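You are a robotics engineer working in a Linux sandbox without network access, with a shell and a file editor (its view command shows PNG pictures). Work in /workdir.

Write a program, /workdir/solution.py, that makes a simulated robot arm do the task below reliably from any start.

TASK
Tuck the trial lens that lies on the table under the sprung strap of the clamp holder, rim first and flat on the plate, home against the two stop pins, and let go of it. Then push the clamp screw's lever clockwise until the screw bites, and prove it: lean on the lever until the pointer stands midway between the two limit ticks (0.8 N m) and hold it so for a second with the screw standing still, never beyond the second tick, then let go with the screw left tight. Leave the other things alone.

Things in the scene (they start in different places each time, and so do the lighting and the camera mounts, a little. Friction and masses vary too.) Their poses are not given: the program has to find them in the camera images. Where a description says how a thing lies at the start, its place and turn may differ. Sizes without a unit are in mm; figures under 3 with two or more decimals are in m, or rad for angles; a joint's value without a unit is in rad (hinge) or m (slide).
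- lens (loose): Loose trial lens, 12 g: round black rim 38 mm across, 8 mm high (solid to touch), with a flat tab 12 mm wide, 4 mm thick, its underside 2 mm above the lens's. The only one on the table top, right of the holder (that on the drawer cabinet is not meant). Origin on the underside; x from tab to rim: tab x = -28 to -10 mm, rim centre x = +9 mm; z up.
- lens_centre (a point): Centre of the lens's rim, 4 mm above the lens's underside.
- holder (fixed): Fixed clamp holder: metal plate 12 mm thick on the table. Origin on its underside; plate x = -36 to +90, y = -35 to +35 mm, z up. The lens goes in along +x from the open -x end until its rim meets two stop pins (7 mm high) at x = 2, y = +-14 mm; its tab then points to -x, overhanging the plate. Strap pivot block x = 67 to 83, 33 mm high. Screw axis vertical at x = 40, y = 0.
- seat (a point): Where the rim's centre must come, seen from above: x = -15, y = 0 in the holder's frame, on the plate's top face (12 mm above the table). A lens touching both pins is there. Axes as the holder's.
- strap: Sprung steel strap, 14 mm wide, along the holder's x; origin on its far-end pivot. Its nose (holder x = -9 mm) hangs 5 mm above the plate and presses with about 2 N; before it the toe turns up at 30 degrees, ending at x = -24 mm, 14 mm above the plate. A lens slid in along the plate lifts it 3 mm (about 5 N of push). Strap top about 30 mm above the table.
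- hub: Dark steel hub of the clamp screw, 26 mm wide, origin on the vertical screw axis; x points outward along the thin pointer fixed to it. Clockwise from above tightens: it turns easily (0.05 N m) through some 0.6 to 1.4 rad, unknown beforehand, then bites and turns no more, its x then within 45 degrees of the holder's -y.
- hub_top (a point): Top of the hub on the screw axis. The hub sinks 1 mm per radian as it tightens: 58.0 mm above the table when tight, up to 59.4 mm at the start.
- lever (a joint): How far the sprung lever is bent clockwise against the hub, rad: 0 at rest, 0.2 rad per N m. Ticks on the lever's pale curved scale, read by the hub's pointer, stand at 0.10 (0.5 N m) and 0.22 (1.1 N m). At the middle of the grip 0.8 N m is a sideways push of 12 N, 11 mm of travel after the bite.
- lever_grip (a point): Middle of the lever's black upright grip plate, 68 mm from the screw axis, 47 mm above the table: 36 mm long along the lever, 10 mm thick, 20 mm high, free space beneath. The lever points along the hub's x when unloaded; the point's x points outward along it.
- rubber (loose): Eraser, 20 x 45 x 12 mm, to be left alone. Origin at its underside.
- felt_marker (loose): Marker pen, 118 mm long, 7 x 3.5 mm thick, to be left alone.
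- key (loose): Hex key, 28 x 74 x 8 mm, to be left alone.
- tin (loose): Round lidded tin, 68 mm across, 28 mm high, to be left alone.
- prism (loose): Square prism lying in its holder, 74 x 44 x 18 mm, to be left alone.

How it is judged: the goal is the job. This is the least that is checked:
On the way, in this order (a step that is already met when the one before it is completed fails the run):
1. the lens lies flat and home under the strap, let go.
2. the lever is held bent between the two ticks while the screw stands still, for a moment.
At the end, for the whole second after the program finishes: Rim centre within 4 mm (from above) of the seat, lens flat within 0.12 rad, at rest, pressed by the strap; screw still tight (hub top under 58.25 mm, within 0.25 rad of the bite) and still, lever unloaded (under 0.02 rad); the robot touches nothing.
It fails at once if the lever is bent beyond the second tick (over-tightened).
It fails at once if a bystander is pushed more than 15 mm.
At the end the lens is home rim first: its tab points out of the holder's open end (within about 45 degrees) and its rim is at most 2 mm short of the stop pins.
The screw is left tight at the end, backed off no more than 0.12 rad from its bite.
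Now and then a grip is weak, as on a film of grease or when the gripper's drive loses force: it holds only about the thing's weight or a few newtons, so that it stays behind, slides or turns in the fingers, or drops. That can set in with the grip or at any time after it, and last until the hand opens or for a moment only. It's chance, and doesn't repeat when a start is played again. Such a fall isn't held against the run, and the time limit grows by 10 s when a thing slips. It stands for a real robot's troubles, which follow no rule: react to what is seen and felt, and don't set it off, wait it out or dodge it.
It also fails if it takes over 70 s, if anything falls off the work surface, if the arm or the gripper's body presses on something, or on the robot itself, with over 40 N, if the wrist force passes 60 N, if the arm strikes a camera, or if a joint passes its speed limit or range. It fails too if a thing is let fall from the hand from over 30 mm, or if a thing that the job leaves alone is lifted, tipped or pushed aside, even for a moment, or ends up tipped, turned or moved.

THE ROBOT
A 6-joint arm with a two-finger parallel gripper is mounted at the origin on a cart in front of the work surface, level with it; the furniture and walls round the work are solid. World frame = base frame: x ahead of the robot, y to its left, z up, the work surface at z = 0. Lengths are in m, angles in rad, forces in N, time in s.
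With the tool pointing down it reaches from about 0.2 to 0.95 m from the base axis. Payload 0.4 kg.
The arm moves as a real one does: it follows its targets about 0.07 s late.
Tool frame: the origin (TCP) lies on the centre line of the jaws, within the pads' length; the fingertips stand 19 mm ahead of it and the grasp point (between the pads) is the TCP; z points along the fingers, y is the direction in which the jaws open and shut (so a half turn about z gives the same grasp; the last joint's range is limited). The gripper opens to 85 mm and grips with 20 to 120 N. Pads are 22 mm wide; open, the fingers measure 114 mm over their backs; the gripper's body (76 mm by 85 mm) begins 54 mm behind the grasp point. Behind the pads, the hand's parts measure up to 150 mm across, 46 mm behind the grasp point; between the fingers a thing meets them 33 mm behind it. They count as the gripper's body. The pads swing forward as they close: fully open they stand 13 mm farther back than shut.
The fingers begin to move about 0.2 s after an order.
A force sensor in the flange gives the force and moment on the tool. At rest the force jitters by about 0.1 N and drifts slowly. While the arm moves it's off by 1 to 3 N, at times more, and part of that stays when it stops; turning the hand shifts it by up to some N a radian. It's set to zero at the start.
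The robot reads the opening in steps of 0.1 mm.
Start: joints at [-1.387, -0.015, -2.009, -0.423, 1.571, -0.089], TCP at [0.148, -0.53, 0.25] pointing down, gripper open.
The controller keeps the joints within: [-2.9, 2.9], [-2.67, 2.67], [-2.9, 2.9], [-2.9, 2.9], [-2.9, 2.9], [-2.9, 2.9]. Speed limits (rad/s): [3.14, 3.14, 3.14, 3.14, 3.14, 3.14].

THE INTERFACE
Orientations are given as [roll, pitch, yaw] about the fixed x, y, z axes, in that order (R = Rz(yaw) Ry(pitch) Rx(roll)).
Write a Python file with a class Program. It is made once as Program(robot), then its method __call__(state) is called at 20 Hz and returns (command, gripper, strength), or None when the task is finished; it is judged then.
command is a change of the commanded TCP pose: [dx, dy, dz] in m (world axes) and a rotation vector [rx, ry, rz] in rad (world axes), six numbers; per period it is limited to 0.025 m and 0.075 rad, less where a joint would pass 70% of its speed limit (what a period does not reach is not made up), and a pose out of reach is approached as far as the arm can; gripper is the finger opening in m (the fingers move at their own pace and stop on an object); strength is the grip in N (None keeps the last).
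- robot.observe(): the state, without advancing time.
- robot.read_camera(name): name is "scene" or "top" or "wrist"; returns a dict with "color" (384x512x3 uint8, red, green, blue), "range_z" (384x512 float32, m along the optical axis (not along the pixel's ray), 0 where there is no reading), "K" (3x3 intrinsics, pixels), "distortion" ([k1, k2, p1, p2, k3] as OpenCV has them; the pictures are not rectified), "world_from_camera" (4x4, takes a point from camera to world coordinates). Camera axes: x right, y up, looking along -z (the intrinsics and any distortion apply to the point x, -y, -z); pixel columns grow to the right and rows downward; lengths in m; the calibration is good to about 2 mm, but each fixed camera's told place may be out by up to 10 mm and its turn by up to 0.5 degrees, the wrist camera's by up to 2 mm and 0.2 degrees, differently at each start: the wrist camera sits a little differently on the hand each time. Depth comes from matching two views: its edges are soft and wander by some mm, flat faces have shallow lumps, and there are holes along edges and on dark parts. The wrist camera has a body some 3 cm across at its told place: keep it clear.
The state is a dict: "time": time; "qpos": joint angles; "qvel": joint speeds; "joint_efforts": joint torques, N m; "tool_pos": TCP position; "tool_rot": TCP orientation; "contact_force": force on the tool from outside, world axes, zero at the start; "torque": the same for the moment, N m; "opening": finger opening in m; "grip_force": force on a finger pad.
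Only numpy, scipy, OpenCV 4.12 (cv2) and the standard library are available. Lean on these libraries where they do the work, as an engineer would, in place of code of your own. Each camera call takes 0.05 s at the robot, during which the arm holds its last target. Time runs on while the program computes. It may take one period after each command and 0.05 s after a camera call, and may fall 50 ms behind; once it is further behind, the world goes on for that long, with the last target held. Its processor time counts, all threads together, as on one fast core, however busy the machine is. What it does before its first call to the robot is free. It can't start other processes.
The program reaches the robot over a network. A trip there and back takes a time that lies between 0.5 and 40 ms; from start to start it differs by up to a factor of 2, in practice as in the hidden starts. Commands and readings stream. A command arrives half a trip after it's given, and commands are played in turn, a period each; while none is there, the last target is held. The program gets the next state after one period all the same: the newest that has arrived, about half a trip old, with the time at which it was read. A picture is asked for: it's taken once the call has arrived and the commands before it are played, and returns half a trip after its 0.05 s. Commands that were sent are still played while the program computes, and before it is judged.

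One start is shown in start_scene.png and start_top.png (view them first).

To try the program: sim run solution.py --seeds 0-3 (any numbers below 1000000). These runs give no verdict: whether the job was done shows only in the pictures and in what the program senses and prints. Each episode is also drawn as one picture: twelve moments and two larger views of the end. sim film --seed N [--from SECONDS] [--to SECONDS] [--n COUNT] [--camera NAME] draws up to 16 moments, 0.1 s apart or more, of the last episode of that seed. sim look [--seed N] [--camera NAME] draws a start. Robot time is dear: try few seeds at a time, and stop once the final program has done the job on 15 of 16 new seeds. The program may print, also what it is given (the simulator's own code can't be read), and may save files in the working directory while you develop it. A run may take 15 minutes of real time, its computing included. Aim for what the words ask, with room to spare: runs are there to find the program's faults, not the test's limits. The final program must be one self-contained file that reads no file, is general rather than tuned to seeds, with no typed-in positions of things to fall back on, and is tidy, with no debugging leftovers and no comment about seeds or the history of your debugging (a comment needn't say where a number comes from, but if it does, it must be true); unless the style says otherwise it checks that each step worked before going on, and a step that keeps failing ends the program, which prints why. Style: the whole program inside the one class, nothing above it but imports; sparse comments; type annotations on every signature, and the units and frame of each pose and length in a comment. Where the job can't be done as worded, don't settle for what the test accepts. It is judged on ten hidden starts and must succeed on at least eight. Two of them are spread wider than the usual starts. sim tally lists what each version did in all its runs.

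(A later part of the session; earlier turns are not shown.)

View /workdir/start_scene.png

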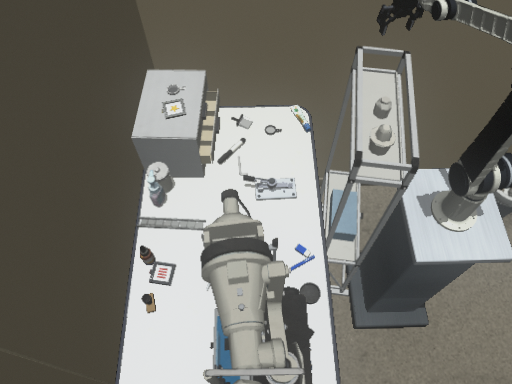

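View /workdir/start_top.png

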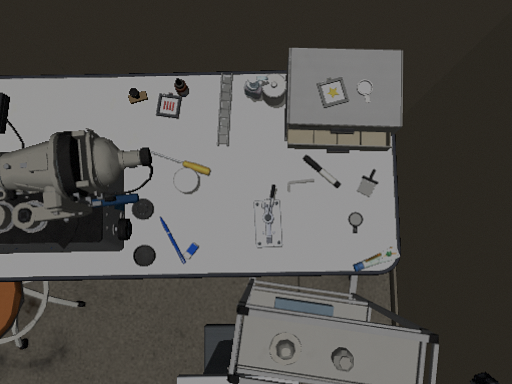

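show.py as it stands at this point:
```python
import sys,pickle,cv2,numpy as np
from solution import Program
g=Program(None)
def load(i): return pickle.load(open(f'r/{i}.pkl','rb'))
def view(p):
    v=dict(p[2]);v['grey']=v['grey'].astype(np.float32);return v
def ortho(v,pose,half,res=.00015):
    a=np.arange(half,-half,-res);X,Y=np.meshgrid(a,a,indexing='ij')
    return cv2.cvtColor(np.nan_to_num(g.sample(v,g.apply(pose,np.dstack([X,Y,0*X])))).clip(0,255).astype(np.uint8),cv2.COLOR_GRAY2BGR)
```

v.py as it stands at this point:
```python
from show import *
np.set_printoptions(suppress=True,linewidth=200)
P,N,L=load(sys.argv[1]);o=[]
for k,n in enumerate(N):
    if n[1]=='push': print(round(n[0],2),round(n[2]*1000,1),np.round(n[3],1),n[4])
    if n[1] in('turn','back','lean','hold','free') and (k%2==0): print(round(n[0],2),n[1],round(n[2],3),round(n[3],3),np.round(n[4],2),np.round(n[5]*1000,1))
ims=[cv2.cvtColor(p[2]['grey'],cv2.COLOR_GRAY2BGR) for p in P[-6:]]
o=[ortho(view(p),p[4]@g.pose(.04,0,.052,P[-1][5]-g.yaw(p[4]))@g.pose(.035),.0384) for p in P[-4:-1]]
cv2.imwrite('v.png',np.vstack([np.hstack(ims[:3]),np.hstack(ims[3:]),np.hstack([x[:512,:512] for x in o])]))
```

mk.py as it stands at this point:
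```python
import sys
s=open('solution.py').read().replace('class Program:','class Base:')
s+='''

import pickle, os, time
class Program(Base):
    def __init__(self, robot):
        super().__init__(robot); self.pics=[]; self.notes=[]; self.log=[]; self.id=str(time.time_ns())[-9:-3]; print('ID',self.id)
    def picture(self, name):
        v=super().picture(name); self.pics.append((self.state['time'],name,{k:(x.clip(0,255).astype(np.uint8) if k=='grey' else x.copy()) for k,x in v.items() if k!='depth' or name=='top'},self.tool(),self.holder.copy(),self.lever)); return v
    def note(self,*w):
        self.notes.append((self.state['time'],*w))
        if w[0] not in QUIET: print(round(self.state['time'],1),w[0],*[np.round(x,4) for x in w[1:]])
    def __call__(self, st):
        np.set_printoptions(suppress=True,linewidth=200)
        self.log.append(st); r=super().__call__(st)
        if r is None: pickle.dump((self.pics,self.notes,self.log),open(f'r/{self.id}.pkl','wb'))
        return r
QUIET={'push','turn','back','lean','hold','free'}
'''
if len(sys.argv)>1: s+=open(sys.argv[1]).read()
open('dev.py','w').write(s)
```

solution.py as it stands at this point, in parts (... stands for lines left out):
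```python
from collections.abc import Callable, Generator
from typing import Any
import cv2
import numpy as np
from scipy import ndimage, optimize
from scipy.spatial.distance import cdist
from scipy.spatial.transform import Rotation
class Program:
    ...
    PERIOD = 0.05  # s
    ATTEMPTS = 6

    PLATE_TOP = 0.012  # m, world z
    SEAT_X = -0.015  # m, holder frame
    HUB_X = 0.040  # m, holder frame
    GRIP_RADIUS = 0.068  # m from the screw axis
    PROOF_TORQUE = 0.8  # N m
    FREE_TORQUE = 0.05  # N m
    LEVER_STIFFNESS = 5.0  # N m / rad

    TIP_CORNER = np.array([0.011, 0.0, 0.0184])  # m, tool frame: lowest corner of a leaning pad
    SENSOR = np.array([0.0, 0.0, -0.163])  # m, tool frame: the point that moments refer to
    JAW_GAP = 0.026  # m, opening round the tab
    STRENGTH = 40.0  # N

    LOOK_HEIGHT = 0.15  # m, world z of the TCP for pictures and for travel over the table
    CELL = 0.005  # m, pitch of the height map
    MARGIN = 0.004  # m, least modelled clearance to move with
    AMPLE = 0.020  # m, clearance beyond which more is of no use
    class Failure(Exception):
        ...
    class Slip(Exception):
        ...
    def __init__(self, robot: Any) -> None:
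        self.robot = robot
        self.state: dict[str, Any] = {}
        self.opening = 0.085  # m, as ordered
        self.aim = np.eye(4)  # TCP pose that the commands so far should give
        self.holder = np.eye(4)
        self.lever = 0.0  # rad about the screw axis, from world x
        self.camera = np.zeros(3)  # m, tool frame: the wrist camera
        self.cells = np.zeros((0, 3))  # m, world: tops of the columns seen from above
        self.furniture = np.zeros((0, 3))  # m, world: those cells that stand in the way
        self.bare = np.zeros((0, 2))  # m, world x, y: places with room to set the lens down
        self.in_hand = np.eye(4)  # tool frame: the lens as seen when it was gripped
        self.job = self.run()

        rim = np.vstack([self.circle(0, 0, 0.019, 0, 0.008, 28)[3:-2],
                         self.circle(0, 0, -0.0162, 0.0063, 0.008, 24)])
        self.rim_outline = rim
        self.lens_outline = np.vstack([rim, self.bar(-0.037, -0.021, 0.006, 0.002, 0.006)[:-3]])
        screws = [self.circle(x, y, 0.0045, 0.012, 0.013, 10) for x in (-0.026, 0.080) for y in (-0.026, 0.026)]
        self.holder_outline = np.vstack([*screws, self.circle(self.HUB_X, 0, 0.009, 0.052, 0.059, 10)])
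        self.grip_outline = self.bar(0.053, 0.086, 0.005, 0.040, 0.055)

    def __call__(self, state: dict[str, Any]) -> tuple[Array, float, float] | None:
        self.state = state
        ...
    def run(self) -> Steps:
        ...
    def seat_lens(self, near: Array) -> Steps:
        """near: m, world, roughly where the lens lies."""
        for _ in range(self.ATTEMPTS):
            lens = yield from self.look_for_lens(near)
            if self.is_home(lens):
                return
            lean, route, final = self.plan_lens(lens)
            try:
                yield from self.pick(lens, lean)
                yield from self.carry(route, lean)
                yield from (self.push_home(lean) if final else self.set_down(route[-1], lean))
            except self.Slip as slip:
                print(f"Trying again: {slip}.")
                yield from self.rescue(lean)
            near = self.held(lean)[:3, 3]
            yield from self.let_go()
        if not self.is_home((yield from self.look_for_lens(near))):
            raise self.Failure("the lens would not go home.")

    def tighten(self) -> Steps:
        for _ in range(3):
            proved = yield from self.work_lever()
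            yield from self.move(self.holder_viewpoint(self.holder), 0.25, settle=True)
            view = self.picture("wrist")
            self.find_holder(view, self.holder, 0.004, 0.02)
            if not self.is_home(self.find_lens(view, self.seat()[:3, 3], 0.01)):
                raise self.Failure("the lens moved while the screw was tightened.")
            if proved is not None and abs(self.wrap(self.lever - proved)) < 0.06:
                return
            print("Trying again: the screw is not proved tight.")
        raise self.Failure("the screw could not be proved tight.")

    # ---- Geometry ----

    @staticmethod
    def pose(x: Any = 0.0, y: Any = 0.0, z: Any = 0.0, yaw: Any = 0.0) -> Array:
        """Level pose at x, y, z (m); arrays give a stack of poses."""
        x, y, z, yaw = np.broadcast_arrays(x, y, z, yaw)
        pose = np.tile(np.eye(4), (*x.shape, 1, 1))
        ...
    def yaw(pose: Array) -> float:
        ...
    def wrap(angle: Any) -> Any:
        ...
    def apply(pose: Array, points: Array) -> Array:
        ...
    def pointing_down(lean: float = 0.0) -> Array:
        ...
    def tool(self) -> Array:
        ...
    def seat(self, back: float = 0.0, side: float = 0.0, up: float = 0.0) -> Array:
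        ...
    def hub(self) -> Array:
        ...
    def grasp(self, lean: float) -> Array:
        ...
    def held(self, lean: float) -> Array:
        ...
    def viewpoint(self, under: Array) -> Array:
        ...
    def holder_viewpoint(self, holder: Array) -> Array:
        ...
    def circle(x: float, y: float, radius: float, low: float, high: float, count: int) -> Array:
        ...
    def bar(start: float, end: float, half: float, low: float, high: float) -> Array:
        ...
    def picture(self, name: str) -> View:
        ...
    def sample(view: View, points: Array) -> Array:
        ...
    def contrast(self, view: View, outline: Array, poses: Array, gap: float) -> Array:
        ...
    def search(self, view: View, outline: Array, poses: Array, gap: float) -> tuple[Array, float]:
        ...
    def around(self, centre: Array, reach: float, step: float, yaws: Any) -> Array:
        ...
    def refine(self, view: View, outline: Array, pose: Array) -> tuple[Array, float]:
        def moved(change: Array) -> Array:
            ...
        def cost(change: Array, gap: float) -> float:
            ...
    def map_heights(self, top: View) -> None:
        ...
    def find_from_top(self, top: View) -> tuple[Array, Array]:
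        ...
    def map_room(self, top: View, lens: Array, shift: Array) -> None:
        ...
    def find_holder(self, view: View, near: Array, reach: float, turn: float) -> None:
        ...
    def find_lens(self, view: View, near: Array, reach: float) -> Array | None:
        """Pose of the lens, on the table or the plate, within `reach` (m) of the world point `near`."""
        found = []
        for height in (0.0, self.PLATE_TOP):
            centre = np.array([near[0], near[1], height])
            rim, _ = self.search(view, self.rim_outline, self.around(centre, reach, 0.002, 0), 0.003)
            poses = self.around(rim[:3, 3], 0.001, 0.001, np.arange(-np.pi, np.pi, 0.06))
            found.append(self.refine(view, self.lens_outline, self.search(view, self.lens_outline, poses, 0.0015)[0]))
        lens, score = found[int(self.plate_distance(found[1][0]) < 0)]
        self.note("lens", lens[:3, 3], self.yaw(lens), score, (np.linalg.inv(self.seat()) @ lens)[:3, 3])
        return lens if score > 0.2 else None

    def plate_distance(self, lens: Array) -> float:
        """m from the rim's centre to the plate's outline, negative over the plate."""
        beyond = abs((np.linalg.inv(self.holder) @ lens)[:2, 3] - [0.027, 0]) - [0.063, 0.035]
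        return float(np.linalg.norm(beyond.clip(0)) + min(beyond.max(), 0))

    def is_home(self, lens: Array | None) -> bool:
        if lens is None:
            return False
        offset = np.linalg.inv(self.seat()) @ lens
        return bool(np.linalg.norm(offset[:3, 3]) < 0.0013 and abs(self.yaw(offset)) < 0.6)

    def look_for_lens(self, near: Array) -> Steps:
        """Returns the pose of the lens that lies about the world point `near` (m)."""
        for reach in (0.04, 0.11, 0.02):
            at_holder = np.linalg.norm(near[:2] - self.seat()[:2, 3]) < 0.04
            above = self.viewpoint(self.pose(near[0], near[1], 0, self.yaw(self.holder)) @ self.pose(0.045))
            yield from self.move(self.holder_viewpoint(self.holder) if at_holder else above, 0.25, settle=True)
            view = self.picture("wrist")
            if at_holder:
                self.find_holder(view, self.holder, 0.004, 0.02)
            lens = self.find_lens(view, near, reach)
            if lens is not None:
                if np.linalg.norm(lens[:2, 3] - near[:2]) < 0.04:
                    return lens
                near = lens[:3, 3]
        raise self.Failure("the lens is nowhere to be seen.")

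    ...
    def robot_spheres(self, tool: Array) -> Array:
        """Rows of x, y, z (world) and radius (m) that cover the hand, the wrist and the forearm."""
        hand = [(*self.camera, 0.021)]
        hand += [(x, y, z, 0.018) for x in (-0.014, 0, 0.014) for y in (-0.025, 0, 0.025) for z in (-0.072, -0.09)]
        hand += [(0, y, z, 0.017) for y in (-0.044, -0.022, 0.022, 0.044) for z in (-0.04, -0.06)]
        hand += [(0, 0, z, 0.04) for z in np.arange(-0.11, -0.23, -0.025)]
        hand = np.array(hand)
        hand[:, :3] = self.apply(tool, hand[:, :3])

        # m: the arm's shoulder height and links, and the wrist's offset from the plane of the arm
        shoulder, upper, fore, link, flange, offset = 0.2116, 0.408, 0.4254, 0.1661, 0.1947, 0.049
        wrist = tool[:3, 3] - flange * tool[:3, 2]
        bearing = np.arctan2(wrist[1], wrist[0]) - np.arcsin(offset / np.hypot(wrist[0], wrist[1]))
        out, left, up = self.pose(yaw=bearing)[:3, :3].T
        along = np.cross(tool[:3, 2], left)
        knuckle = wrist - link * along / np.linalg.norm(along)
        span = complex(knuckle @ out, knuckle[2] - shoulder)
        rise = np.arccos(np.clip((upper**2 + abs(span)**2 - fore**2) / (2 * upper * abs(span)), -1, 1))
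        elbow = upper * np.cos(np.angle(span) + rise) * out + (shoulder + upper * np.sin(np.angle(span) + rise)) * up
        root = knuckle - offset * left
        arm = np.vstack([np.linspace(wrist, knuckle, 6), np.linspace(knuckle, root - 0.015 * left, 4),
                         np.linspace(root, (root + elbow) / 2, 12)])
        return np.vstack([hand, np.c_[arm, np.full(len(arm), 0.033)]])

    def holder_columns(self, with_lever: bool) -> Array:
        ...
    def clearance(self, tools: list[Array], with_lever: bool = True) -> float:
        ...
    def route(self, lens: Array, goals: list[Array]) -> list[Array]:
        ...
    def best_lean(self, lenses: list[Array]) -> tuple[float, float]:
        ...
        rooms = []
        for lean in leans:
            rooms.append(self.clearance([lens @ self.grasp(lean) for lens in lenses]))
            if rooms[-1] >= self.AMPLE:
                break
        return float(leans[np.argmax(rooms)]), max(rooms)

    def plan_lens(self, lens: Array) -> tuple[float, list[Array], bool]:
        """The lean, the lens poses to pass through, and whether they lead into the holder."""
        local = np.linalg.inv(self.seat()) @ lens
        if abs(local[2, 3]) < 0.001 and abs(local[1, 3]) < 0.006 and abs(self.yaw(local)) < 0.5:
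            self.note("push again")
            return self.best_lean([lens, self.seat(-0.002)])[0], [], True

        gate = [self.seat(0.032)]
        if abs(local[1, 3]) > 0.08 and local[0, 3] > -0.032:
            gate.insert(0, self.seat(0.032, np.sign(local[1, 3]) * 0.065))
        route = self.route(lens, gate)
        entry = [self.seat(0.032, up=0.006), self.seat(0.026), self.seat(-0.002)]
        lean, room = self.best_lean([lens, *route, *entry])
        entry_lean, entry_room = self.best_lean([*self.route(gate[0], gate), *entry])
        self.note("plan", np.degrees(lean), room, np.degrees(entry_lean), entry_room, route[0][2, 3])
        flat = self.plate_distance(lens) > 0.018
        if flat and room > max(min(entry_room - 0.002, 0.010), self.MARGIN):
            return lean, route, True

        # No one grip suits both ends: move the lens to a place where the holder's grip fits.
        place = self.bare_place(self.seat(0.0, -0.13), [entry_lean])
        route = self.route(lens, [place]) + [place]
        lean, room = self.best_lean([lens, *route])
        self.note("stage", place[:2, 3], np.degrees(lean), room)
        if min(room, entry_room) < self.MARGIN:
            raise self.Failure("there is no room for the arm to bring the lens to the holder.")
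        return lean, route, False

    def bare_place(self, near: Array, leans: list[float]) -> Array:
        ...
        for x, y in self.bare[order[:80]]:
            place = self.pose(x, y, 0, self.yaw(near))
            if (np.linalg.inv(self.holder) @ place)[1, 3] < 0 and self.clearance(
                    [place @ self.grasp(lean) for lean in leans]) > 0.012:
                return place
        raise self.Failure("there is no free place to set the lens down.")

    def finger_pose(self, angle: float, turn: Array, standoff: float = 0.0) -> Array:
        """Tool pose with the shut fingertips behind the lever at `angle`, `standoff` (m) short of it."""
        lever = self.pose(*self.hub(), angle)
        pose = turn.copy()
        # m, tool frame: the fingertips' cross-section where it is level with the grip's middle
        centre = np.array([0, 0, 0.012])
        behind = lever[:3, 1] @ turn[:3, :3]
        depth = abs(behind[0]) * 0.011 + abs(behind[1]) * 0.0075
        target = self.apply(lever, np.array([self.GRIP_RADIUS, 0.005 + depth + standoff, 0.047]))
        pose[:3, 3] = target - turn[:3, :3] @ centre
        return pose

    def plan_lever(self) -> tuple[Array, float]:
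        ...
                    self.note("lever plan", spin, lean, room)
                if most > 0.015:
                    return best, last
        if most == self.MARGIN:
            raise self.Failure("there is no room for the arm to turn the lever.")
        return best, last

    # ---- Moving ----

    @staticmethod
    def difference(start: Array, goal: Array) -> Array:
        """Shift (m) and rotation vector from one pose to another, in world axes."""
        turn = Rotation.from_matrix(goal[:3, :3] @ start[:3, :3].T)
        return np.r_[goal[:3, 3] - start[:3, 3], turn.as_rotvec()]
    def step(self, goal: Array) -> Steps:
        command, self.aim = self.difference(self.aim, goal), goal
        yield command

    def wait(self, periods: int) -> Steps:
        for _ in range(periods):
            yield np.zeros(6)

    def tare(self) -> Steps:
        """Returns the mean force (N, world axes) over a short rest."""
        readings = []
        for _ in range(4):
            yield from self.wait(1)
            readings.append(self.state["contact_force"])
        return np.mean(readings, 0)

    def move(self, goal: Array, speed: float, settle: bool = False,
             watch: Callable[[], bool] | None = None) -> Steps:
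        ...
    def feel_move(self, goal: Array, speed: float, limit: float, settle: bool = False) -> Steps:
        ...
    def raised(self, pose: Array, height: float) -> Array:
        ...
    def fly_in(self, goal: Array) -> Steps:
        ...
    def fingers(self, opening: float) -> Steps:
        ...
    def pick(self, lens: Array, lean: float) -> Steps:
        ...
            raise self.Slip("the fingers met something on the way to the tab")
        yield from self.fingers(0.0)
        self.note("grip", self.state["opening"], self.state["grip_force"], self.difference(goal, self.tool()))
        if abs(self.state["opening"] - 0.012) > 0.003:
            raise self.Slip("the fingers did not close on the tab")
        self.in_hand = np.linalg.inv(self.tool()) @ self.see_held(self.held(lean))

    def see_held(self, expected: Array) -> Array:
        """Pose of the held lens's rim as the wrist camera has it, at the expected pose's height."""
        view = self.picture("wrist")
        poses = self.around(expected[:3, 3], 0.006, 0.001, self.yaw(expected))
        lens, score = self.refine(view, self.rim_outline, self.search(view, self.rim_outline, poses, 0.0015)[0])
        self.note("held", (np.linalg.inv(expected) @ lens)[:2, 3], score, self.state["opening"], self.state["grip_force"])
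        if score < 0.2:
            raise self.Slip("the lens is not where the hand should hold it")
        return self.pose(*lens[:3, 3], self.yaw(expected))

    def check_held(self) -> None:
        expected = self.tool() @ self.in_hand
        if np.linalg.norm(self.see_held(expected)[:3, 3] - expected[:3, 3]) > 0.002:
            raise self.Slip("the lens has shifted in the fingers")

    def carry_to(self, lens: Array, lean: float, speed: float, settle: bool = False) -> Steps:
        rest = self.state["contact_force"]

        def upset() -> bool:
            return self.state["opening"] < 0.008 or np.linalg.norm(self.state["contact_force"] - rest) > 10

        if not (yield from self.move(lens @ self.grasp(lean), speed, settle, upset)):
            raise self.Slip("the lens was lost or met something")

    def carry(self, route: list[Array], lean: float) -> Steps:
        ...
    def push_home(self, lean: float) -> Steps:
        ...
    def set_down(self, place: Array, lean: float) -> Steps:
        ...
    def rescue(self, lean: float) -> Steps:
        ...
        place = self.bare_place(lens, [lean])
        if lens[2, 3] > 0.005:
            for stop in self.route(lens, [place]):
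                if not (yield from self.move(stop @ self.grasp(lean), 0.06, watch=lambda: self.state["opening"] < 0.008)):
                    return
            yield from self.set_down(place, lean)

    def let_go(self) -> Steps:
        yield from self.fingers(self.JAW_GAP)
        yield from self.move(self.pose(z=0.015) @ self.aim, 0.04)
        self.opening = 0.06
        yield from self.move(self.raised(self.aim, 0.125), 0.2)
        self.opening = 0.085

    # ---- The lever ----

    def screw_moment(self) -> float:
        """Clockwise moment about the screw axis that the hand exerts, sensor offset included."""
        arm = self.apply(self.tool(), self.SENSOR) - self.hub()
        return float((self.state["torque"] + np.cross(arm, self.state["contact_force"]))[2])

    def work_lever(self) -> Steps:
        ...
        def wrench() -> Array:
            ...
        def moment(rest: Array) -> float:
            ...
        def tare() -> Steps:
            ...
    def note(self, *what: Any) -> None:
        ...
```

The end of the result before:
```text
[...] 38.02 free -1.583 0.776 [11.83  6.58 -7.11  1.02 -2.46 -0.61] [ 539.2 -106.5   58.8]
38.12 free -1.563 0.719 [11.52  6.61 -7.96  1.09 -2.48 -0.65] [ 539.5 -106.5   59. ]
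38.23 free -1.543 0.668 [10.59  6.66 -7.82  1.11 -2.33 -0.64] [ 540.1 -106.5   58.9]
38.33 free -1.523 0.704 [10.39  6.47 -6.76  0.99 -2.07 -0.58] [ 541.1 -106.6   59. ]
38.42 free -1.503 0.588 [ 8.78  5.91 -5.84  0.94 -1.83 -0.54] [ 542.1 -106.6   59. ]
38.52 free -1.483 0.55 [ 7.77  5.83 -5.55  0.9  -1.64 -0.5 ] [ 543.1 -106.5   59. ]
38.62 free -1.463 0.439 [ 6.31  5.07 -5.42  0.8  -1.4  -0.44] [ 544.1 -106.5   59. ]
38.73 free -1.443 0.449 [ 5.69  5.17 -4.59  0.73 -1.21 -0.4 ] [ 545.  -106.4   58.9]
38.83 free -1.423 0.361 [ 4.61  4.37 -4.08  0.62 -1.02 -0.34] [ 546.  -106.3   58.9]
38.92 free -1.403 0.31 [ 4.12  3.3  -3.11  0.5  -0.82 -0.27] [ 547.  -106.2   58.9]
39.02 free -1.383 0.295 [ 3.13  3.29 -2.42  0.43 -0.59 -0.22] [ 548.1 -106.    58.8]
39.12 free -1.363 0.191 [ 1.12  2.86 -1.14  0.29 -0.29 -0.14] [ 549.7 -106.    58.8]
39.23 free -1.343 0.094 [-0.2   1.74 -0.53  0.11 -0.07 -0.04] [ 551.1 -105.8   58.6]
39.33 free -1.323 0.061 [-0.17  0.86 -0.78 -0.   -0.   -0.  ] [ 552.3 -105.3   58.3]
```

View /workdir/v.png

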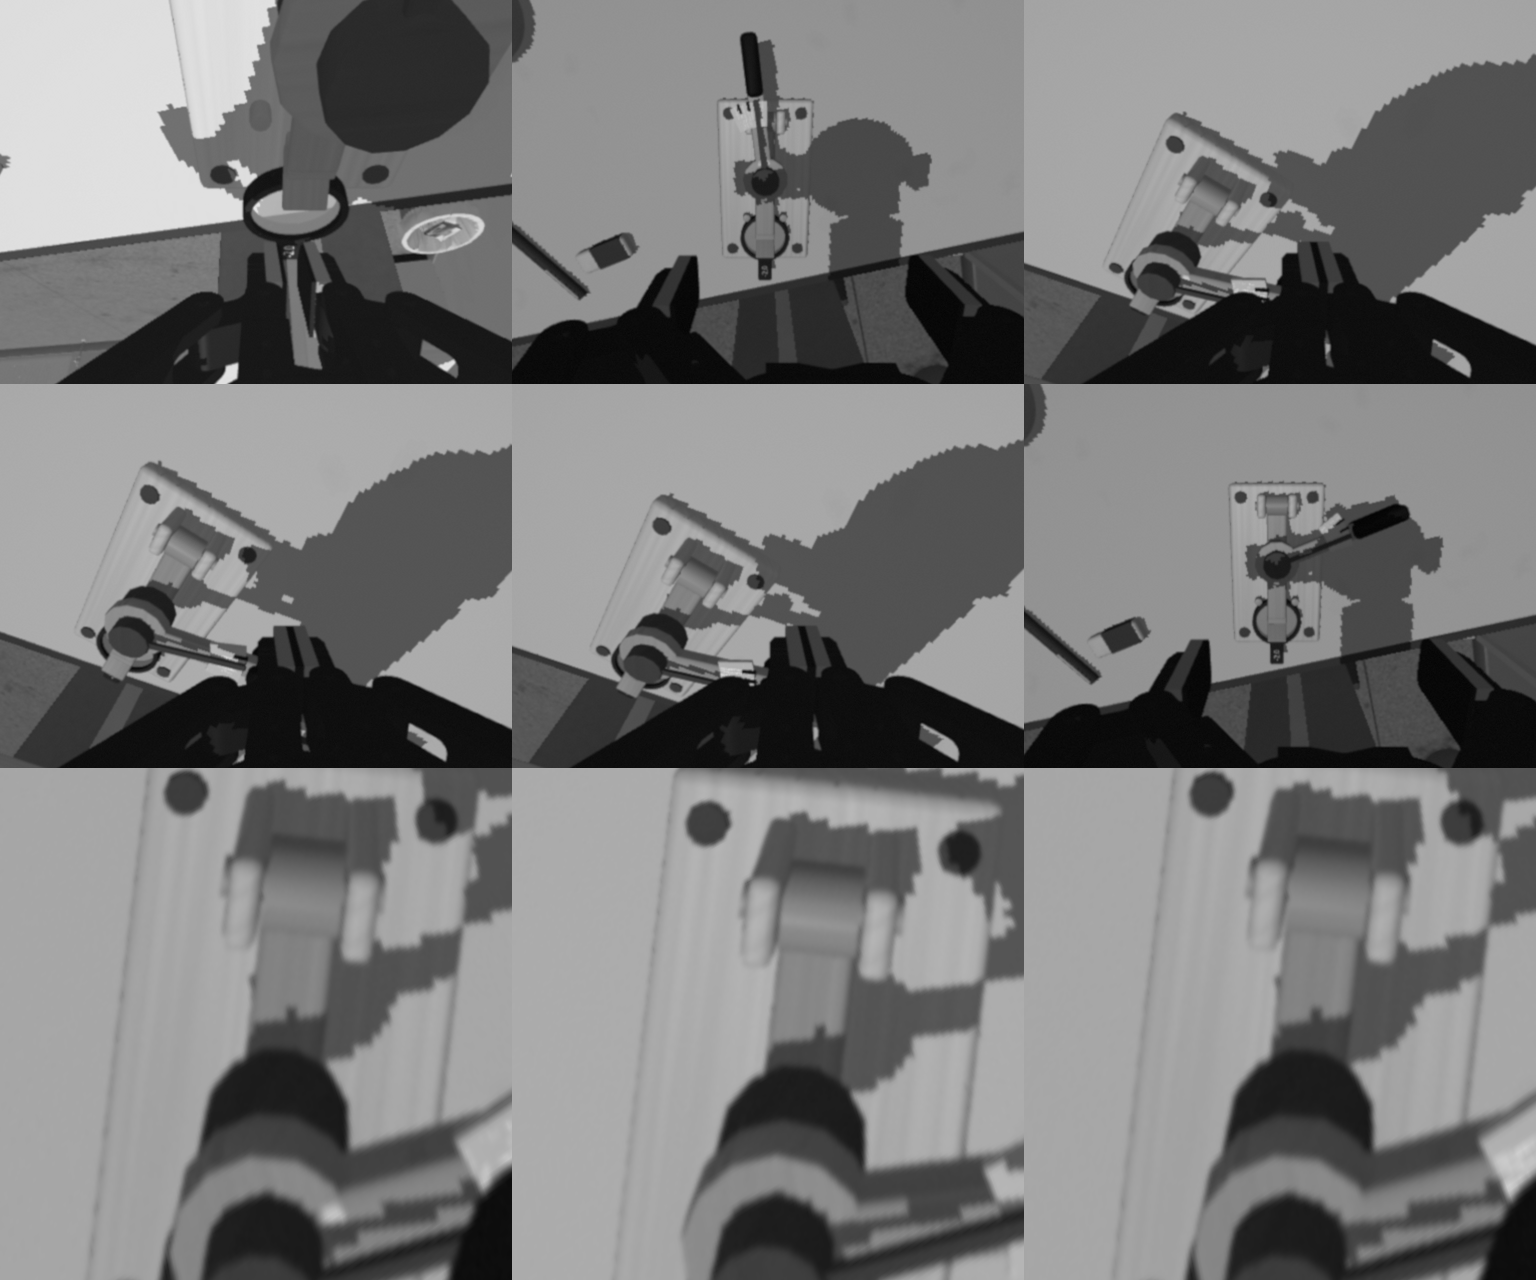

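```bash
cd /workdir; cat > v.py <<'E'
from show import *
np.set_printoptions(suppress=True,linewidth=200)
P,N,L=load(sys.argv[1]);o=[]
lev=[n for n in N if n[1]=='holder'][-1][5]
o=[np.vstack([ortho(view(p),p[4]@g.pose(.04,0,z,lev-g.yaw(p[4]))@g.pose(.025),.04) for z in (.052,.056)]) for p in P[-4:]]
cv2.imwrite('v.png',np.hstack(o))
E
python3 v.py 348781
```

View /workdir/v.png

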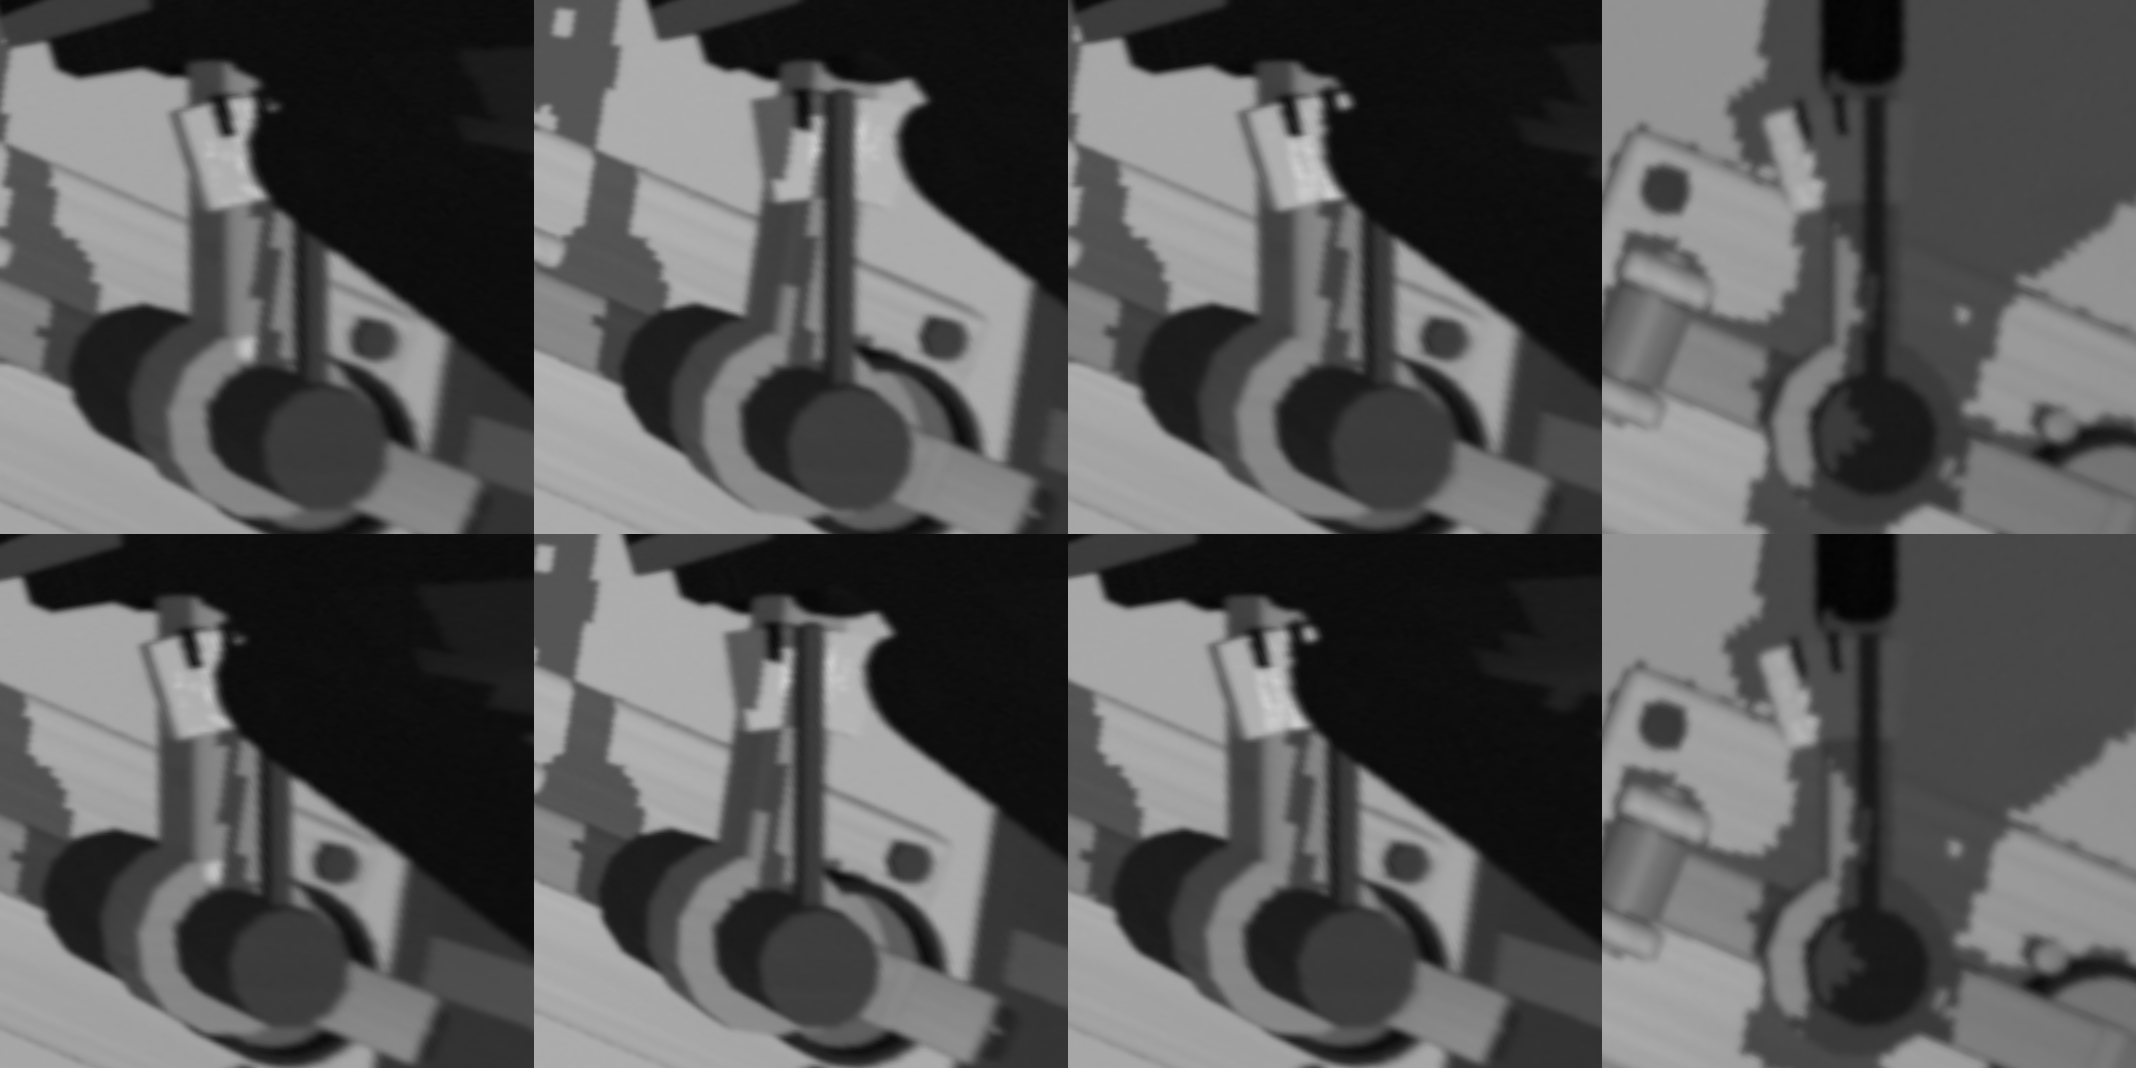

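```bash
cd /workdir; python3 - <<'E'
import re
s=open('solution.py').read()
def between(a,b,new):
    global s
    i=s.index(a);j=s.index(b,i);s=s[:i]+new+s[j:]
def rep(a,b):
    global s
    assert s.count(a)==1,(a,s.count(a));s=s.replace(a,b)
rep('''    PROOF_TORQUE = 0.8  # N m
    FREE_TORQUE = 0.05  # N m
    LEVER_STIFFNESS = 5.0  # N m / rad
''','''    PROOF_BEND = 0.16  # rad: the pointer midway between the ticks
    OUTER_TICK = 0.22  # rad
    LEVER_STIFFNESS = 5.0  # N m / rad
    LEAD = 0.2  # rad by which the fingers stand off the lever
''')
rep('''0.040, 0.055)
''','''0.040, 0.055)
        self.pointer_outline = self.bar(0.012, 0.036, 0.0014, 0.056, 0.058)[3:-3]
        self.tick_outline = self.bar(0.042, 0.050, 0.0007, 0.055, 0.055)[3:-3]
''')
between('            lean, route, final = self.plan_lens','            except self.Slip','''            lean, route, final = self.plan_lens(lens)
            try:
                yield from self.pick(lens, lean)
                yield from self.carry(route, lean, watched=self.lies_flat(lens))
                yield from (self.push_home(lean) if final else self.set_down(lean))
''')
between('    def tighten','    # ---- Geometry','''    def tighten(self) -> Steps:
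        for _ in range(4):
            bite = yield from self.work_lever()
            yield from self.move(self.holder_viewpoint(self.holder), 0.25, settle=True)
            view = self.picture("wrist")
            self.find_holder(view, self.holder, 0.004, 0.02)
            if bite is not None and abs(self.wrap(self.lever - bite)) < 0.08:
                if not self.is_home(self.find_lens(view, self.seat()[:3, 3], 0.01), 0.002):
                    raise self.Failure("the lens moved while the screw was tightened.")
                return
            print("The screw is not proved tight yet: going to the lever again.")
        raise self.Failure("the screw could not be proved tight.")

''')
rep('found[int(self.plate_distance(found[1][0]) < 0)]','found[int(self.plate_distance(found[1][0] @ self.pose(-0.003)) < 0)]')
between('    def is_home','    def look_for_lens','''    def lies_flat(self, lens: NDArray) -> bool:
        """False for a lens that is propped on the plate's edge."""
        return lens[2, 3] > 0 or self.plate_distance(lens) > 0.018

    def is_home(self, lens: NDArray | None, within: float = 0.0012) -> bool:
        """within: m from the seat."""
        if lens is None:
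            return False
        offset = np.linalg.inv(self.seat()) @ lens
        return bool(np.linalg.norm(offset[:3, 3]) < within and abs(self.yaw(offset)) < 0.6)

    def read_scale(self, near: float, expected: float) -> tuple[float, float]:
        """The pointer's angle from world x and its reading (rad), each sought near the value given.

        The reading is NaN if the scale cannot be made out.
        """
        view, hub = self.picture("wrist"), self.hub()
        pointer, pointer_score = self.search(
            view, self.pointer_outline, self.pose(*hub, near + np.arange(-0.2, 0.2, 0.002)), 0.0009)
        readings = expected + np.arange(-0.06, 0.06, 0.001)
        scores = self.contrast(view, self.tick_outline, pointer @ self.pose(yaw=self.OUTER_TICK - readings), 0.0007)
        self.note("scale", near, self.yaw(pointer), pointer_score, expected, readings[scores.argmax()], scores.max())
        clear = min(pointer_score, scores.max()) > 0.08
        return self.yaw(pointer), float(readings[scores.argmax()]) if clear else np.nan

''')
rep("        hand += [(0, y, z, 0.017) for y in (-0.044, -0.022, 0.022, 0.044) for z in (-0.04, -0.06)]\n",
    "        hand += [(0, side * y, z, 0.017) for side in (-1, 1) for y, z in ((0.018, -0.04), (0.04, -0.04), (0.052, -0.064))]\n")
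between('    def plan_lens','    def finger_pose','''    def plan_lens(self, lens: NDArray) -> tuple[float, list[NDArray], bool]:
        """The lean, the lens poses to pass through, and whether they lead into the holder."""
        local = np.linalg.inv(self.seat()) @ lens
        entry = [self.seat(0.032, up=0.005), self.seat(0.025), self.seat(-0.002)]
        if lens[2, 3] > 0:
            in_line = abs(local[1, 3]) < 0.0025 and abs(self.yaw(local)) < 0.3
            route = [] if in_line else [self.seat(0.033, local[1, 3], 0.001) @ self.pose(yaw=self.yaw(local))]
            lean, room = self.best_lean([lens, *route, *entry])
            self.note("on plate", len(route), np.degrees(lean), room)
            if room < self.MARGIN:
                raise self.Failure("there is no room for the arm to take the lens on the plate.")
            return lean, route, True

        gate = [self.seat(0.032)]
        if abs(local[1, 3]) > 0.075 and local[0, 3] > -0.032:
            gate.insert(0, self.seat(0.032, np.sign(local[1, 3]) * 0.06))
        route = self.route(lens, gate)
        lean, room = self.best_lean([lens, *route, *entry])
        entry_lean, entry_room = self.best_lean(entry)
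        self.note("plan", np.degrees(lean), room, np.degrees(entry_lean), entry_room, route[0][2, 3])
        if self.lies_flat(lens) and room > np.clip(entry_room - 0.002, self.MARGIN, 0.008):
            return lean, route, True

        # No one grip suits both ends: first move the lens to where the holder's grip fits.
        lean, _ = self.best_lean([lens])
        place = self.bare_place(self.pose(*lens[:3, 3], self.yaw(self.holder)), [lean, entry_lean])
        route = self.route(lens, [place])
        lean, room = self.best_lean([lens, *route, place])
        self.note("stage", place[:2, 3], np.degrees(lean), room)
        if min(room, entry_room) < self.MARGIN:
            raise self.Failure("there is no room for the arm to bring the lens to the holder.")
        return lean, route, False

    def bare_place(self, near: NDArray, leans: list[float]) -> NDArray:
        """Lens pose on bare table, close to the pose `near`, with room for the hand at these leans."""
        places = self.pose(*self.bare.T, 0, self.yaw(near))
        for place in places[np.argsort(np.linalg.norm(self.bare - near[:2, 3], axis=1))[:300]]:
            beside = (np.linalg.inv(self.holder) @ place)[:2, 3]
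            if (beside[0] < -0.06 or beside[1] < -0.08) and self.clearance(
                    [place @ self.grasp(lean) for lean in leans]) > 0.015:
                return place
        raise self.Failure("there is no free place to set the lens down.")

''')
between('    def finger_pose','    # ---- Moving','''    def finger_pose(self, angle: float, hand: NDArray) -> NDArray:
        """Tool pose, turned like `hand`, with the shut fingertips against a lever that stands at `angle`."""
        lever = self.pose(*self.hub(), angle)
        behind = lever[:3, 1] @ hand[:3, :3]
        half_thickness = abs(behind[:2]) @ [0.011, 0.0075]
        tips = self.apply(lever, np.array([self.GRIP_RADIUS, 0.005 + half_thickness, 0.047]))
        return self.pose(*tips) @ hand @ self.pose(z=-0.012)

    def plan_lever(self) -> tuple[NDArray, float]:
        """A hand orientation to push with, camera towards the scale, and the last angle it may go to."""
        last = max(self.lever - 1.45, self.yaw(self.holder) - 0.75 * np.pi) - 0.3
        sweep = np.linspace(self.lever + self.LEAD, last, 10)
        hub = self.hub()
        outward = self.pose(yaw=np.arctan2(hub[1] - 0.04, hub[0]))
        best, most = np.eye(4), 0
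        for spin in (1.3, 1.8, 2.3, 0.6):
            for lean in (0.35, 0.5, 0.2, 0.05, -0.1, -0.25):
                hand = outward @ self.pointing_down(lean) @ self.pose(yaw=-spin)
                free = 0
                while free < len(sweep) and self.clearance([self.finger_pose(sweep[free], hand)], False) > 0.01:
                    free += 1
                if free > most:
                    best, most = hand, free
                    self.note("lever plan", spin, lean, free)
                if most == len(sweep):
                    return best, last
        if most < 3:
            raise self.Failure("there is no room for the arm to turn the lever.")
        return best, sweep[most - 1]

''')
between('    def tare(self)','    def move(','''    def wrench(self) -> NDArray:
        """Force (N) and moment (N m) on the tool, in world axes."""
        return np.r_[self.state["contact_force"], self.state["torque"]]

    def mean_wrench(self, periods: int) -> Steps:
        """Rests, and returns the mean wrench."""
        readings = []
        for _ in range(periods):
            yield from self.wait(1)
            readings.append(self.wrench())
        return np.mean(readings, 0)

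''')
between('        if not self.on_tab():\n            raise self.Slip("the fingers did not close','    def see_held','''        if not self.on_tab() or self.state["grip_force"] < self.STRENGTH / 4:
            raise self.Slip("the fingers have no firm grip on the tab")

''')
between('    def carry_to','    def let_go','''    def carry_to(self, lens: NDArray, lean: float, speed: float, settle: bool = False) -> Steps:
        rest = self.state["contact_force"]

        def upset() -> bool:
            return (not self.on_tab() or self.state["grip_force"] < self.STRENGTH / 4
                    or np.linalg.norm(self.state["contact_force"] - rest) > 10)

        if not (yield from self.move(lens @ self.grasp(lean), speed, settle, upset)):
            raise self.Slip("the grip gave way or the lens met something")

    def carry(self, route: list[NDArray], lean: float, watched: bool) -> Steps:
        """Takes the gripped lens along the route; if `watched`, checks at each stop how it sits."""
        if watched:
            self.in_hand = np.linalg.inv(self.tool()) @ self.see_held(self.held(lean))
        for lens in route:
            yield from self.carry_to(lens, lean, 0.1)
            if watched:
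                yield from self.wait(3)
                self.check_held()

    def push_home(self, lean: float) -> Steps:
        """Slides the lens along the plate until the pins stop it."""
        seat = self.seat()
        axes = seat[:3, :3]
        # The camera's sideways error shows on the held lens just as it does on the holder.
        side = -(self.grasp(lean) @ self.in_hand)[1, 3]
        if self.held(lean)[2, 3] > self.PLATE_TOP + 0.0005:
            yield from self.carry_to(self.seat(0.032, side, 0.005), lean, 0.05)
            yield from self.carry_to(self.seat(0.025, side, 0.0004), lean, 0.03, settle=True)
            self.check_held()
        rest = yield from self.mean_wrench(3)
        for _ in range(120):
            force = (self.wrench() - rest)[:3] @ axes  # holder axes
            short = (seat - self.tool() @ np.linalg.inv(self.grasp(lean)))[:3, 3] @ axes[:, 0]
            self.note("push", short, force, self.state["opening"], self.state["grip_force"])
            if not self.on_tab():
                raise self.Slip("the lens left the fingers")
            if -force[0] > (9 if short < 0.004 else 18) or np.linalg.norm(force) > 25 or short < -0.0045:
                break
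            advance = 0.0008 if short > 0.005 else 0.0003
            give = 0.00004 * (force - force.clip(-1.5, 1.5))
            yield from self.step(self.pose(*axes @ [advance, give[1], give[2]]) @ self.aim)
        self.note("pushed", short, force)
        yield from self.wait(2)
        for _ in range(15):
            if (rest - self.wrench())[:3] @ axes[:, 0] < 6:
                break
            yield from self.step(self.pose(*-0.0002 * axes[:, 0]) @ self.aim)

    def set_down(self, lean: float) -> Steps:
        yield from self.feel_move(self.raised(self.held(lean), 0.0005) @ self.grasp(lean), 0.03, 8.0)

    def rescue(self, lean: float) -> Steps:
        """Lays a badly held lens on bare table, where it falls flat, ready for a new grip."""
        yield from self.wait(4)
        lens = self.held(lean)
        if not self.on_tab() or lens[2, 3] < 0.001 or self.plate_distance(lens) < -0.001:
            return
        for stop in self.route(lens, [self.bare_place(lens, [lean])]):
            if not (yield from self.move(stop @ self.grasp(lean), 0.08, watch=lambda: not self.on_tab())):
                return
        yield from self.set_down(lean)

''')
between('    def screw_moment','    def note(','''    def felt_bend(self, load: NDArray) -> float:
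        """The lever's bend (rad) that a wrench on the tool, less its zero, stands for."""
        arm = self.apply(self.tool(), self.SENSOR) - self.hub()
        return float((load[3:] + np.cross(arm, load[:3]))[2]) / self.LEVER_STIFFNESS

    def swing(self, angle: float, goal: float, hand: NDArray, rate: float, rest: NDArray | None = None,
              limit: float = np.inf) -> Steps:
        """Moves the fingers round the screw at `rate` (rad/s); returns the angle they got to.

        Stops early if the bend felt, against the zero `rest`, passes `limit` (rad).
        """
        for angle in np.linspace(angle, goal, int(abs(goal - angle) / (rate * self.PERIOD)) + 2)[1:]:
            yield from self.step(self.finger_pose(angle, hand))
            if rest is not None:
                self.note("turn", angle, 5 * self.felt_bend(self.wrench() - rest), self.wrench() - rest, self.state["tool_pos"])
            if rest is not None and self.felt_bend(self.wrench() - rest) > limit:
                break
        return angle

    def work_lever(self) -> Steps:
        """Turns and proves the screw; returns the lever's angle at the bite, or None without proof."""
        hand, last = self.plan_lever()
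        angle, bite = self.lever + self.LEAD, None
        start = self.finger_pose(angle, hand)
        self.opening = 0.0
        yield from self.move(self.raised(start, 0.11), 0.25)
        yield from self.wait(3)
        if (yield from self.feel_move(start, 0.08, 8.0)):
            for _ in range(4):
                yield from self.wait(4)
                rest = yield from self.mean_wrench(4)
                pointer, zero = self.read_scale(angle - self.LEAD / 2, 0.0)
                free = angle
                angle = yield from self.swing(angle, last, hand, 0.3, rest, 0.085)
                if angle <= last:
                    break
                # The sensor's zero holds over a short push only: after a long one, back off and renew it.
                if free - angle < 2 * self.LEAD:
                    angle, bite = yield from self.prove(angle, hand, rest, pointer, zero)
                    break
                angle = yield from self.swing(angle, angle + 1.2 * self.LEAD, hand, 0.5)
            yield from self.swing(angle, min(angle + 0.35, self.lever + self.LEAD), hand, 0.5)
            yield from self.wait(2)
        yield from self.move(self.raised(self.aim, 0.11), 0.15)
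        self.opening = 0.085
        return bite

    def prove(self, angle: float, hand: NDArray, rest: NDArray, pointer: float, zero: float) -> Steps:
        """Bends the lever to the proof mark and holds it; returns the fingers' and the bite's angles.

        pointer and zero are the pointer's angle and reading (rad) with the lever unloaded, `rest` the
        sensor's zero. The scale is trusted while the force roughly agrees. Without proof the bite is None.
        """
        held_since, still_at = None, pointer
        for _ in range(12):
            yield from self.wait(4)
            felt = self.felt_bend((yield from self.mean_wrench(3)) - rest)
            pointer, reading = self.read_scale(pointer, felt + np.nan_to_num(zero))
            bend = reading - zero if abs(reading - zero - felt) < 0.04 else felt
            error = self.PROOF_BEND - bend
            self.note("bend", angle, felt, reading - zero, pointer)
            if abs(error) > (0.007 if held_since is None else 0.02):
                held_since = None
                angle = yield from self.swing(angle, angle - np.clip(error, -0.08, 0.08), hand, 0.15, rest, 0.205)
            elif held_since is None or abs(pointer - still_at) > 0.02:
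                held_since, still_at = self.state["time"], pointer
            elif self.state["time"] - held_since > 1.1:
                return angle, pointer
        return angle, None

''')
rep('''        self.opening = 0.06
        yield from self.move(self.raised(self.aim, 0.125), 0.2)''','''        yield from self.move(self.raised(self.aim, 0.11), 0.2)''')
rep('self.move(self.pose(z=0.015) @ self.aim, 0.04)','self.move(self.pose(z=0.012) @ self.aim, 0.05)')
open('solution.py','w').write(s)
E
OMP_NUM_THREADS=1 python3 off.py | grep -v '^top\|^t '; python3 mk.py; sim run dev.py --seeds 4
```

```text
--- d/t0_60088092.pkl
[ 0.46   -0.0015] -0.03 -0.59 [ 0.555 -0.271] 0.6
plan 39.0 0.0073 39.0 0.0073 0.018
lever plan 1.3 0.35 10
--- d/t1_51889050.pkl
[ 0.4655 -0.0049] 0.16 -0.42 [ 0.578 -0.167] 0.2
plan 39.0 0.0072 39.0 0.0072 0.018
lever plan 1.3 0.35 10
--- d/t2_57390443.pkl
[ 0.5983 -0.0587] -0.12 0.14 [ 0.517 -0.215] -0.35
plan 24.0 0.02 24.0 0.02 0.018
lever plan 1.3 0.35 4
lever plan 1.3 0.05 5
lever plan 1.3 -0.25 10
--- d/t3_53043461.pkl
[ 0.5643 -0.0414] 0.2 -0.96 [ 0.531 -0.23 ] -0.45
plan 24.0 0.02 24.0 0.02 0.018
lever plan 1.3 0.35 10
--- d/t4_60654151.pkl
[ 0.479  -0.0599] 0.19 0.25 [ 0.575 -0.313] -0.35
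plan 36.0 0.0084 36.0 0.0084 0.018
lever plan 1.3 0.35 10
--- d/t5_57866260.pkl
[0.5585 0.0481] -0.04 -0.66 [ 0.483 -0.25 ] -0.2
plan 30.0 0.0196 24.0 0.02 0.018
lever plan 1.3 0.35 10
--- d/t6_63035408.pkl
[0.5301 0.0197] -0.05 -0.27 [ 0.512 -0.156] -0.2
plan 30.0 0.0196 30.0 0.0196 0.018
lever plan 1.3 0.35 10
--- d/t7_56742875.pkl
[ 0.5196 -0.0825] -0.24 -0.96 [ 0.557 -0.352] 0.3
plan 30.0 0.0196 27.0 0.02 0.018
lever plan 1.3 0.35 10
--- d/t8_58177596.pkl
[ 0.5411 -0.0095] 0.24 -0.56 [ 0.564 -0.191] -0.25
plan 27.0 0.02 27.0 0.02 0.018
lever plan 1.3 0.35 10
--- d/t9_59858062.pkl
[0.4865 0.03  ] 0.0 -0.1 [ 0.616 -0.119] 0.55
plan 36.0 0.0114 36.0 0.0114 0.018
lever plan 1.3 0.35 10
--- d/t10_61678556.pkl
[ 0.574  -0.0549] 0.19 -0.19 [ 0.609 -0.189] 0.15
plan 21.0 0.02 24.0 0.02 0.018
lever plan 1.3 0.35 5
lever plan 1.3 0.05 10
--- d/t11_60247603.pkl
[ 0.5355 -0.0571] -0.16 -0.68 [ 0.509 -0.297] 0.2
plan 30.0 0.0196 27.0 0.02 0.018
lever plan 1.3 0.35 10
--- d/t12_59054636.pkl
[ 0.4786 -0.0517] 0.08 -0.58 [ 0.554 -0.304] 0.15
plan 36.0 0.0114 36.0 0.0114 0.018
lever plan 1.3 0.35 10
--- d/t13_52001037.pkl
[ 0.4676 -0.012 ] -0.24 -0.72 [ 0.632 -0.306] -0.2
plan 33.0 -0.0178 36.0 0.0103 0.0267
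FAIL there is no free place to set the lens down.
--- d/t14_56344790.pkl
[ 0.5355 -0.0886] -0.16 -0.58 [ 0.467 -0.216] -0.05
plan 30.0 0.0159 27.0 0.02 0.018
lever plan 1.3 0.35 10
--- d/t15_55667973.pkl
[ 0.5846 -0.0405] -0.24 -0.96 [ 0.497 -0.241] 0.25
plan 30.0 0.0196 24.0 0.02 0.018
lever plan 1.3 0.05 9
lever plan 1.8 0.2 10
--- d/t16_54377857.pkl
[ 0.5785 -0.1515] 0.0 -0.08 [ 0.531 -0.327] -0.1
plan 24.0 0.02 24.0 0.02 0.018
lever plan 1.3 -0.1 1
lever plan 1.3 -0.25 2
lever plan 2.3 -0.1 3
lever plan 2.3 -0.25 9
lever plan 0.6 -0.1 10
--- d/t17_55455077.pkl
[0.5716 0.0383] 0.08 -0.18 [ 0.604 -0.163] 0.15
plan 24.0 0.02 24.0 0.02 0.018
lever plan 1.3 0.35 10
--- d/t18_60672100.pkl
[ 0.4881 -0.1617] 0.08 0.18 [ 0.568 -0.271] 0.2
plan 33.0 0.013 33.0 0.013 0.018
lever plan 1.3 0.35 10
--- d/t19_52934773.pkl
[ 0.5193 -0.0921] -0.2 -0.76 [ 0.513 -0.233] -0.65
plan 30.0 0.0195 30.0 0.0195 0.018
lever plan 1.3 0.35 10
seed 4: ran (60.48 s, 1.49 s of it while the program computed)
  peaks (forces smoothed over 0.04 s; joint_speed as a share of its limit): {'wrist_N': 1.66, 'joint_speed': 0.36}
  printed:
    ID 746740
    0.0 top 0.1626 0.2594
    5.1 holder [ 0.4686 -0.0059] -0.0051 0.1614 -0.5966 0.48
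    6.9 lens [ 0.5663 -0.2743  0.    ] 0.6361 0.2891 [ 0.1141 -0.2679 -0.012 ]
    6.9 plan 39.0 0.0073 39.0 0.0073 0.018
    11.2 grip 0.0081 38.9901 [-0.0004  0.0004 -0.0003  0.      0.0005  0.0007]
    11.2 held [0.0008 0.0002] 0.2119 0.0081 38.9901
    11.8 held [0.0025 0.0015] 0.1873 0.0081 38.9933
    Trying again: the lens is not where the hand should hold it.
    16.1 lens [ 0.5642 -0.2745  0.    ] 0.634 0.2846 [ 0.112  -0.2681 -0.012 ]
    16.1 plan 39.0 0.0073 39.0 0.0073 0.018
    20.4 grip 0.0081 38.9897 [-0.0004  0.0004 -0.0003  0.0001  0.001   0.0006]
    20.4 held [0.0003 0.0005] 0.1993 0.0081 38.9897
    Trying again: the lens is not where the hand should hold it.
    23.9 lens [ 0.5641 -0.2745  0.    ] 0.6382 0.2878 [ 0.1119 -0.2681 -0.012 ]
    23.9 plan 39.0 0.0073 39.0 0.0073 0.018
    28.1 grip 0.0081 38.9888 [-0.0005  0.0003 -0.0004  0.0002  0.001   0.0003]
    28.1 held [0.0006 0.0002] 0.2121 0.0081 38.9888
    28.7 held [0.0026 0.0014] 0.1858 0.0081 38.9943
    Trying again: the lens is not where the hand should hold it.
    32.9 lens [ 0.5643 -0.2743  0.    ] 0.6384 0.2892 [ 0.1121 -0.268  -0.012 ]
    32.9 plan 39.0 0.0073 39.0 0.0073 0.018
    37.2 grip 0.0081 38.9893 [-0.0005  0.0003 -0.0003  0.0001  0.001   0.0004]
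    37.2 held [0.0005 0.0004] 0.2015 0.0081 38.9893
    37.7 held [0.0022 0.0017] 0.1894 0.0081 38.9956
    Trying again: the lens is not where the hand should hold it.
    41.9 lens [ 0.5643 -0.2741  0.    ] 0.6386 0.2846 [ 0.1121 -0.2678 -0.012 ]
    41.9 plan 39.0 0.0073 39.0 0.0073 0.018
    46.3 grip 0.0081 38.99 [-0.0004  0.0004 -0.0003  0.0002  0.001   0.0005]
    46.3 held [0.0007 0.0003] 0.2052 0.0081 38.99
    46.9 held [0.0019 0.0015] 0.1884 0.0081 38.9951
    Trying again: the lens is not where the hand should hold it.
    51.1 lens [ 0.5643 -0.2741  0.    ] 0.6406 0.2878 [ 0.1121 -0.2677 -0.012 ]
    51.1 plan 39.0 0.0073 39.0 0.0073 0.018
    55.5 grip 0.0081 38.989 [-0.0004  0.0004 -0.0003  0.0002  0.001   0.0005]
    55.5 held [0.0007 0.0001] 0.2088 0.0081 38.989
    Trying again: the grip gave way or the lens met something.
    59.0 lens [ 0.5642 -0.2741  0.    ] 0.6445 0.2858 [ 0.112  -0.2677 -0.012 ]
    Stopped: the lens would not go home.
seed 4 drawn, picture: /workdir/pics/film_27_4.png
1 run
```

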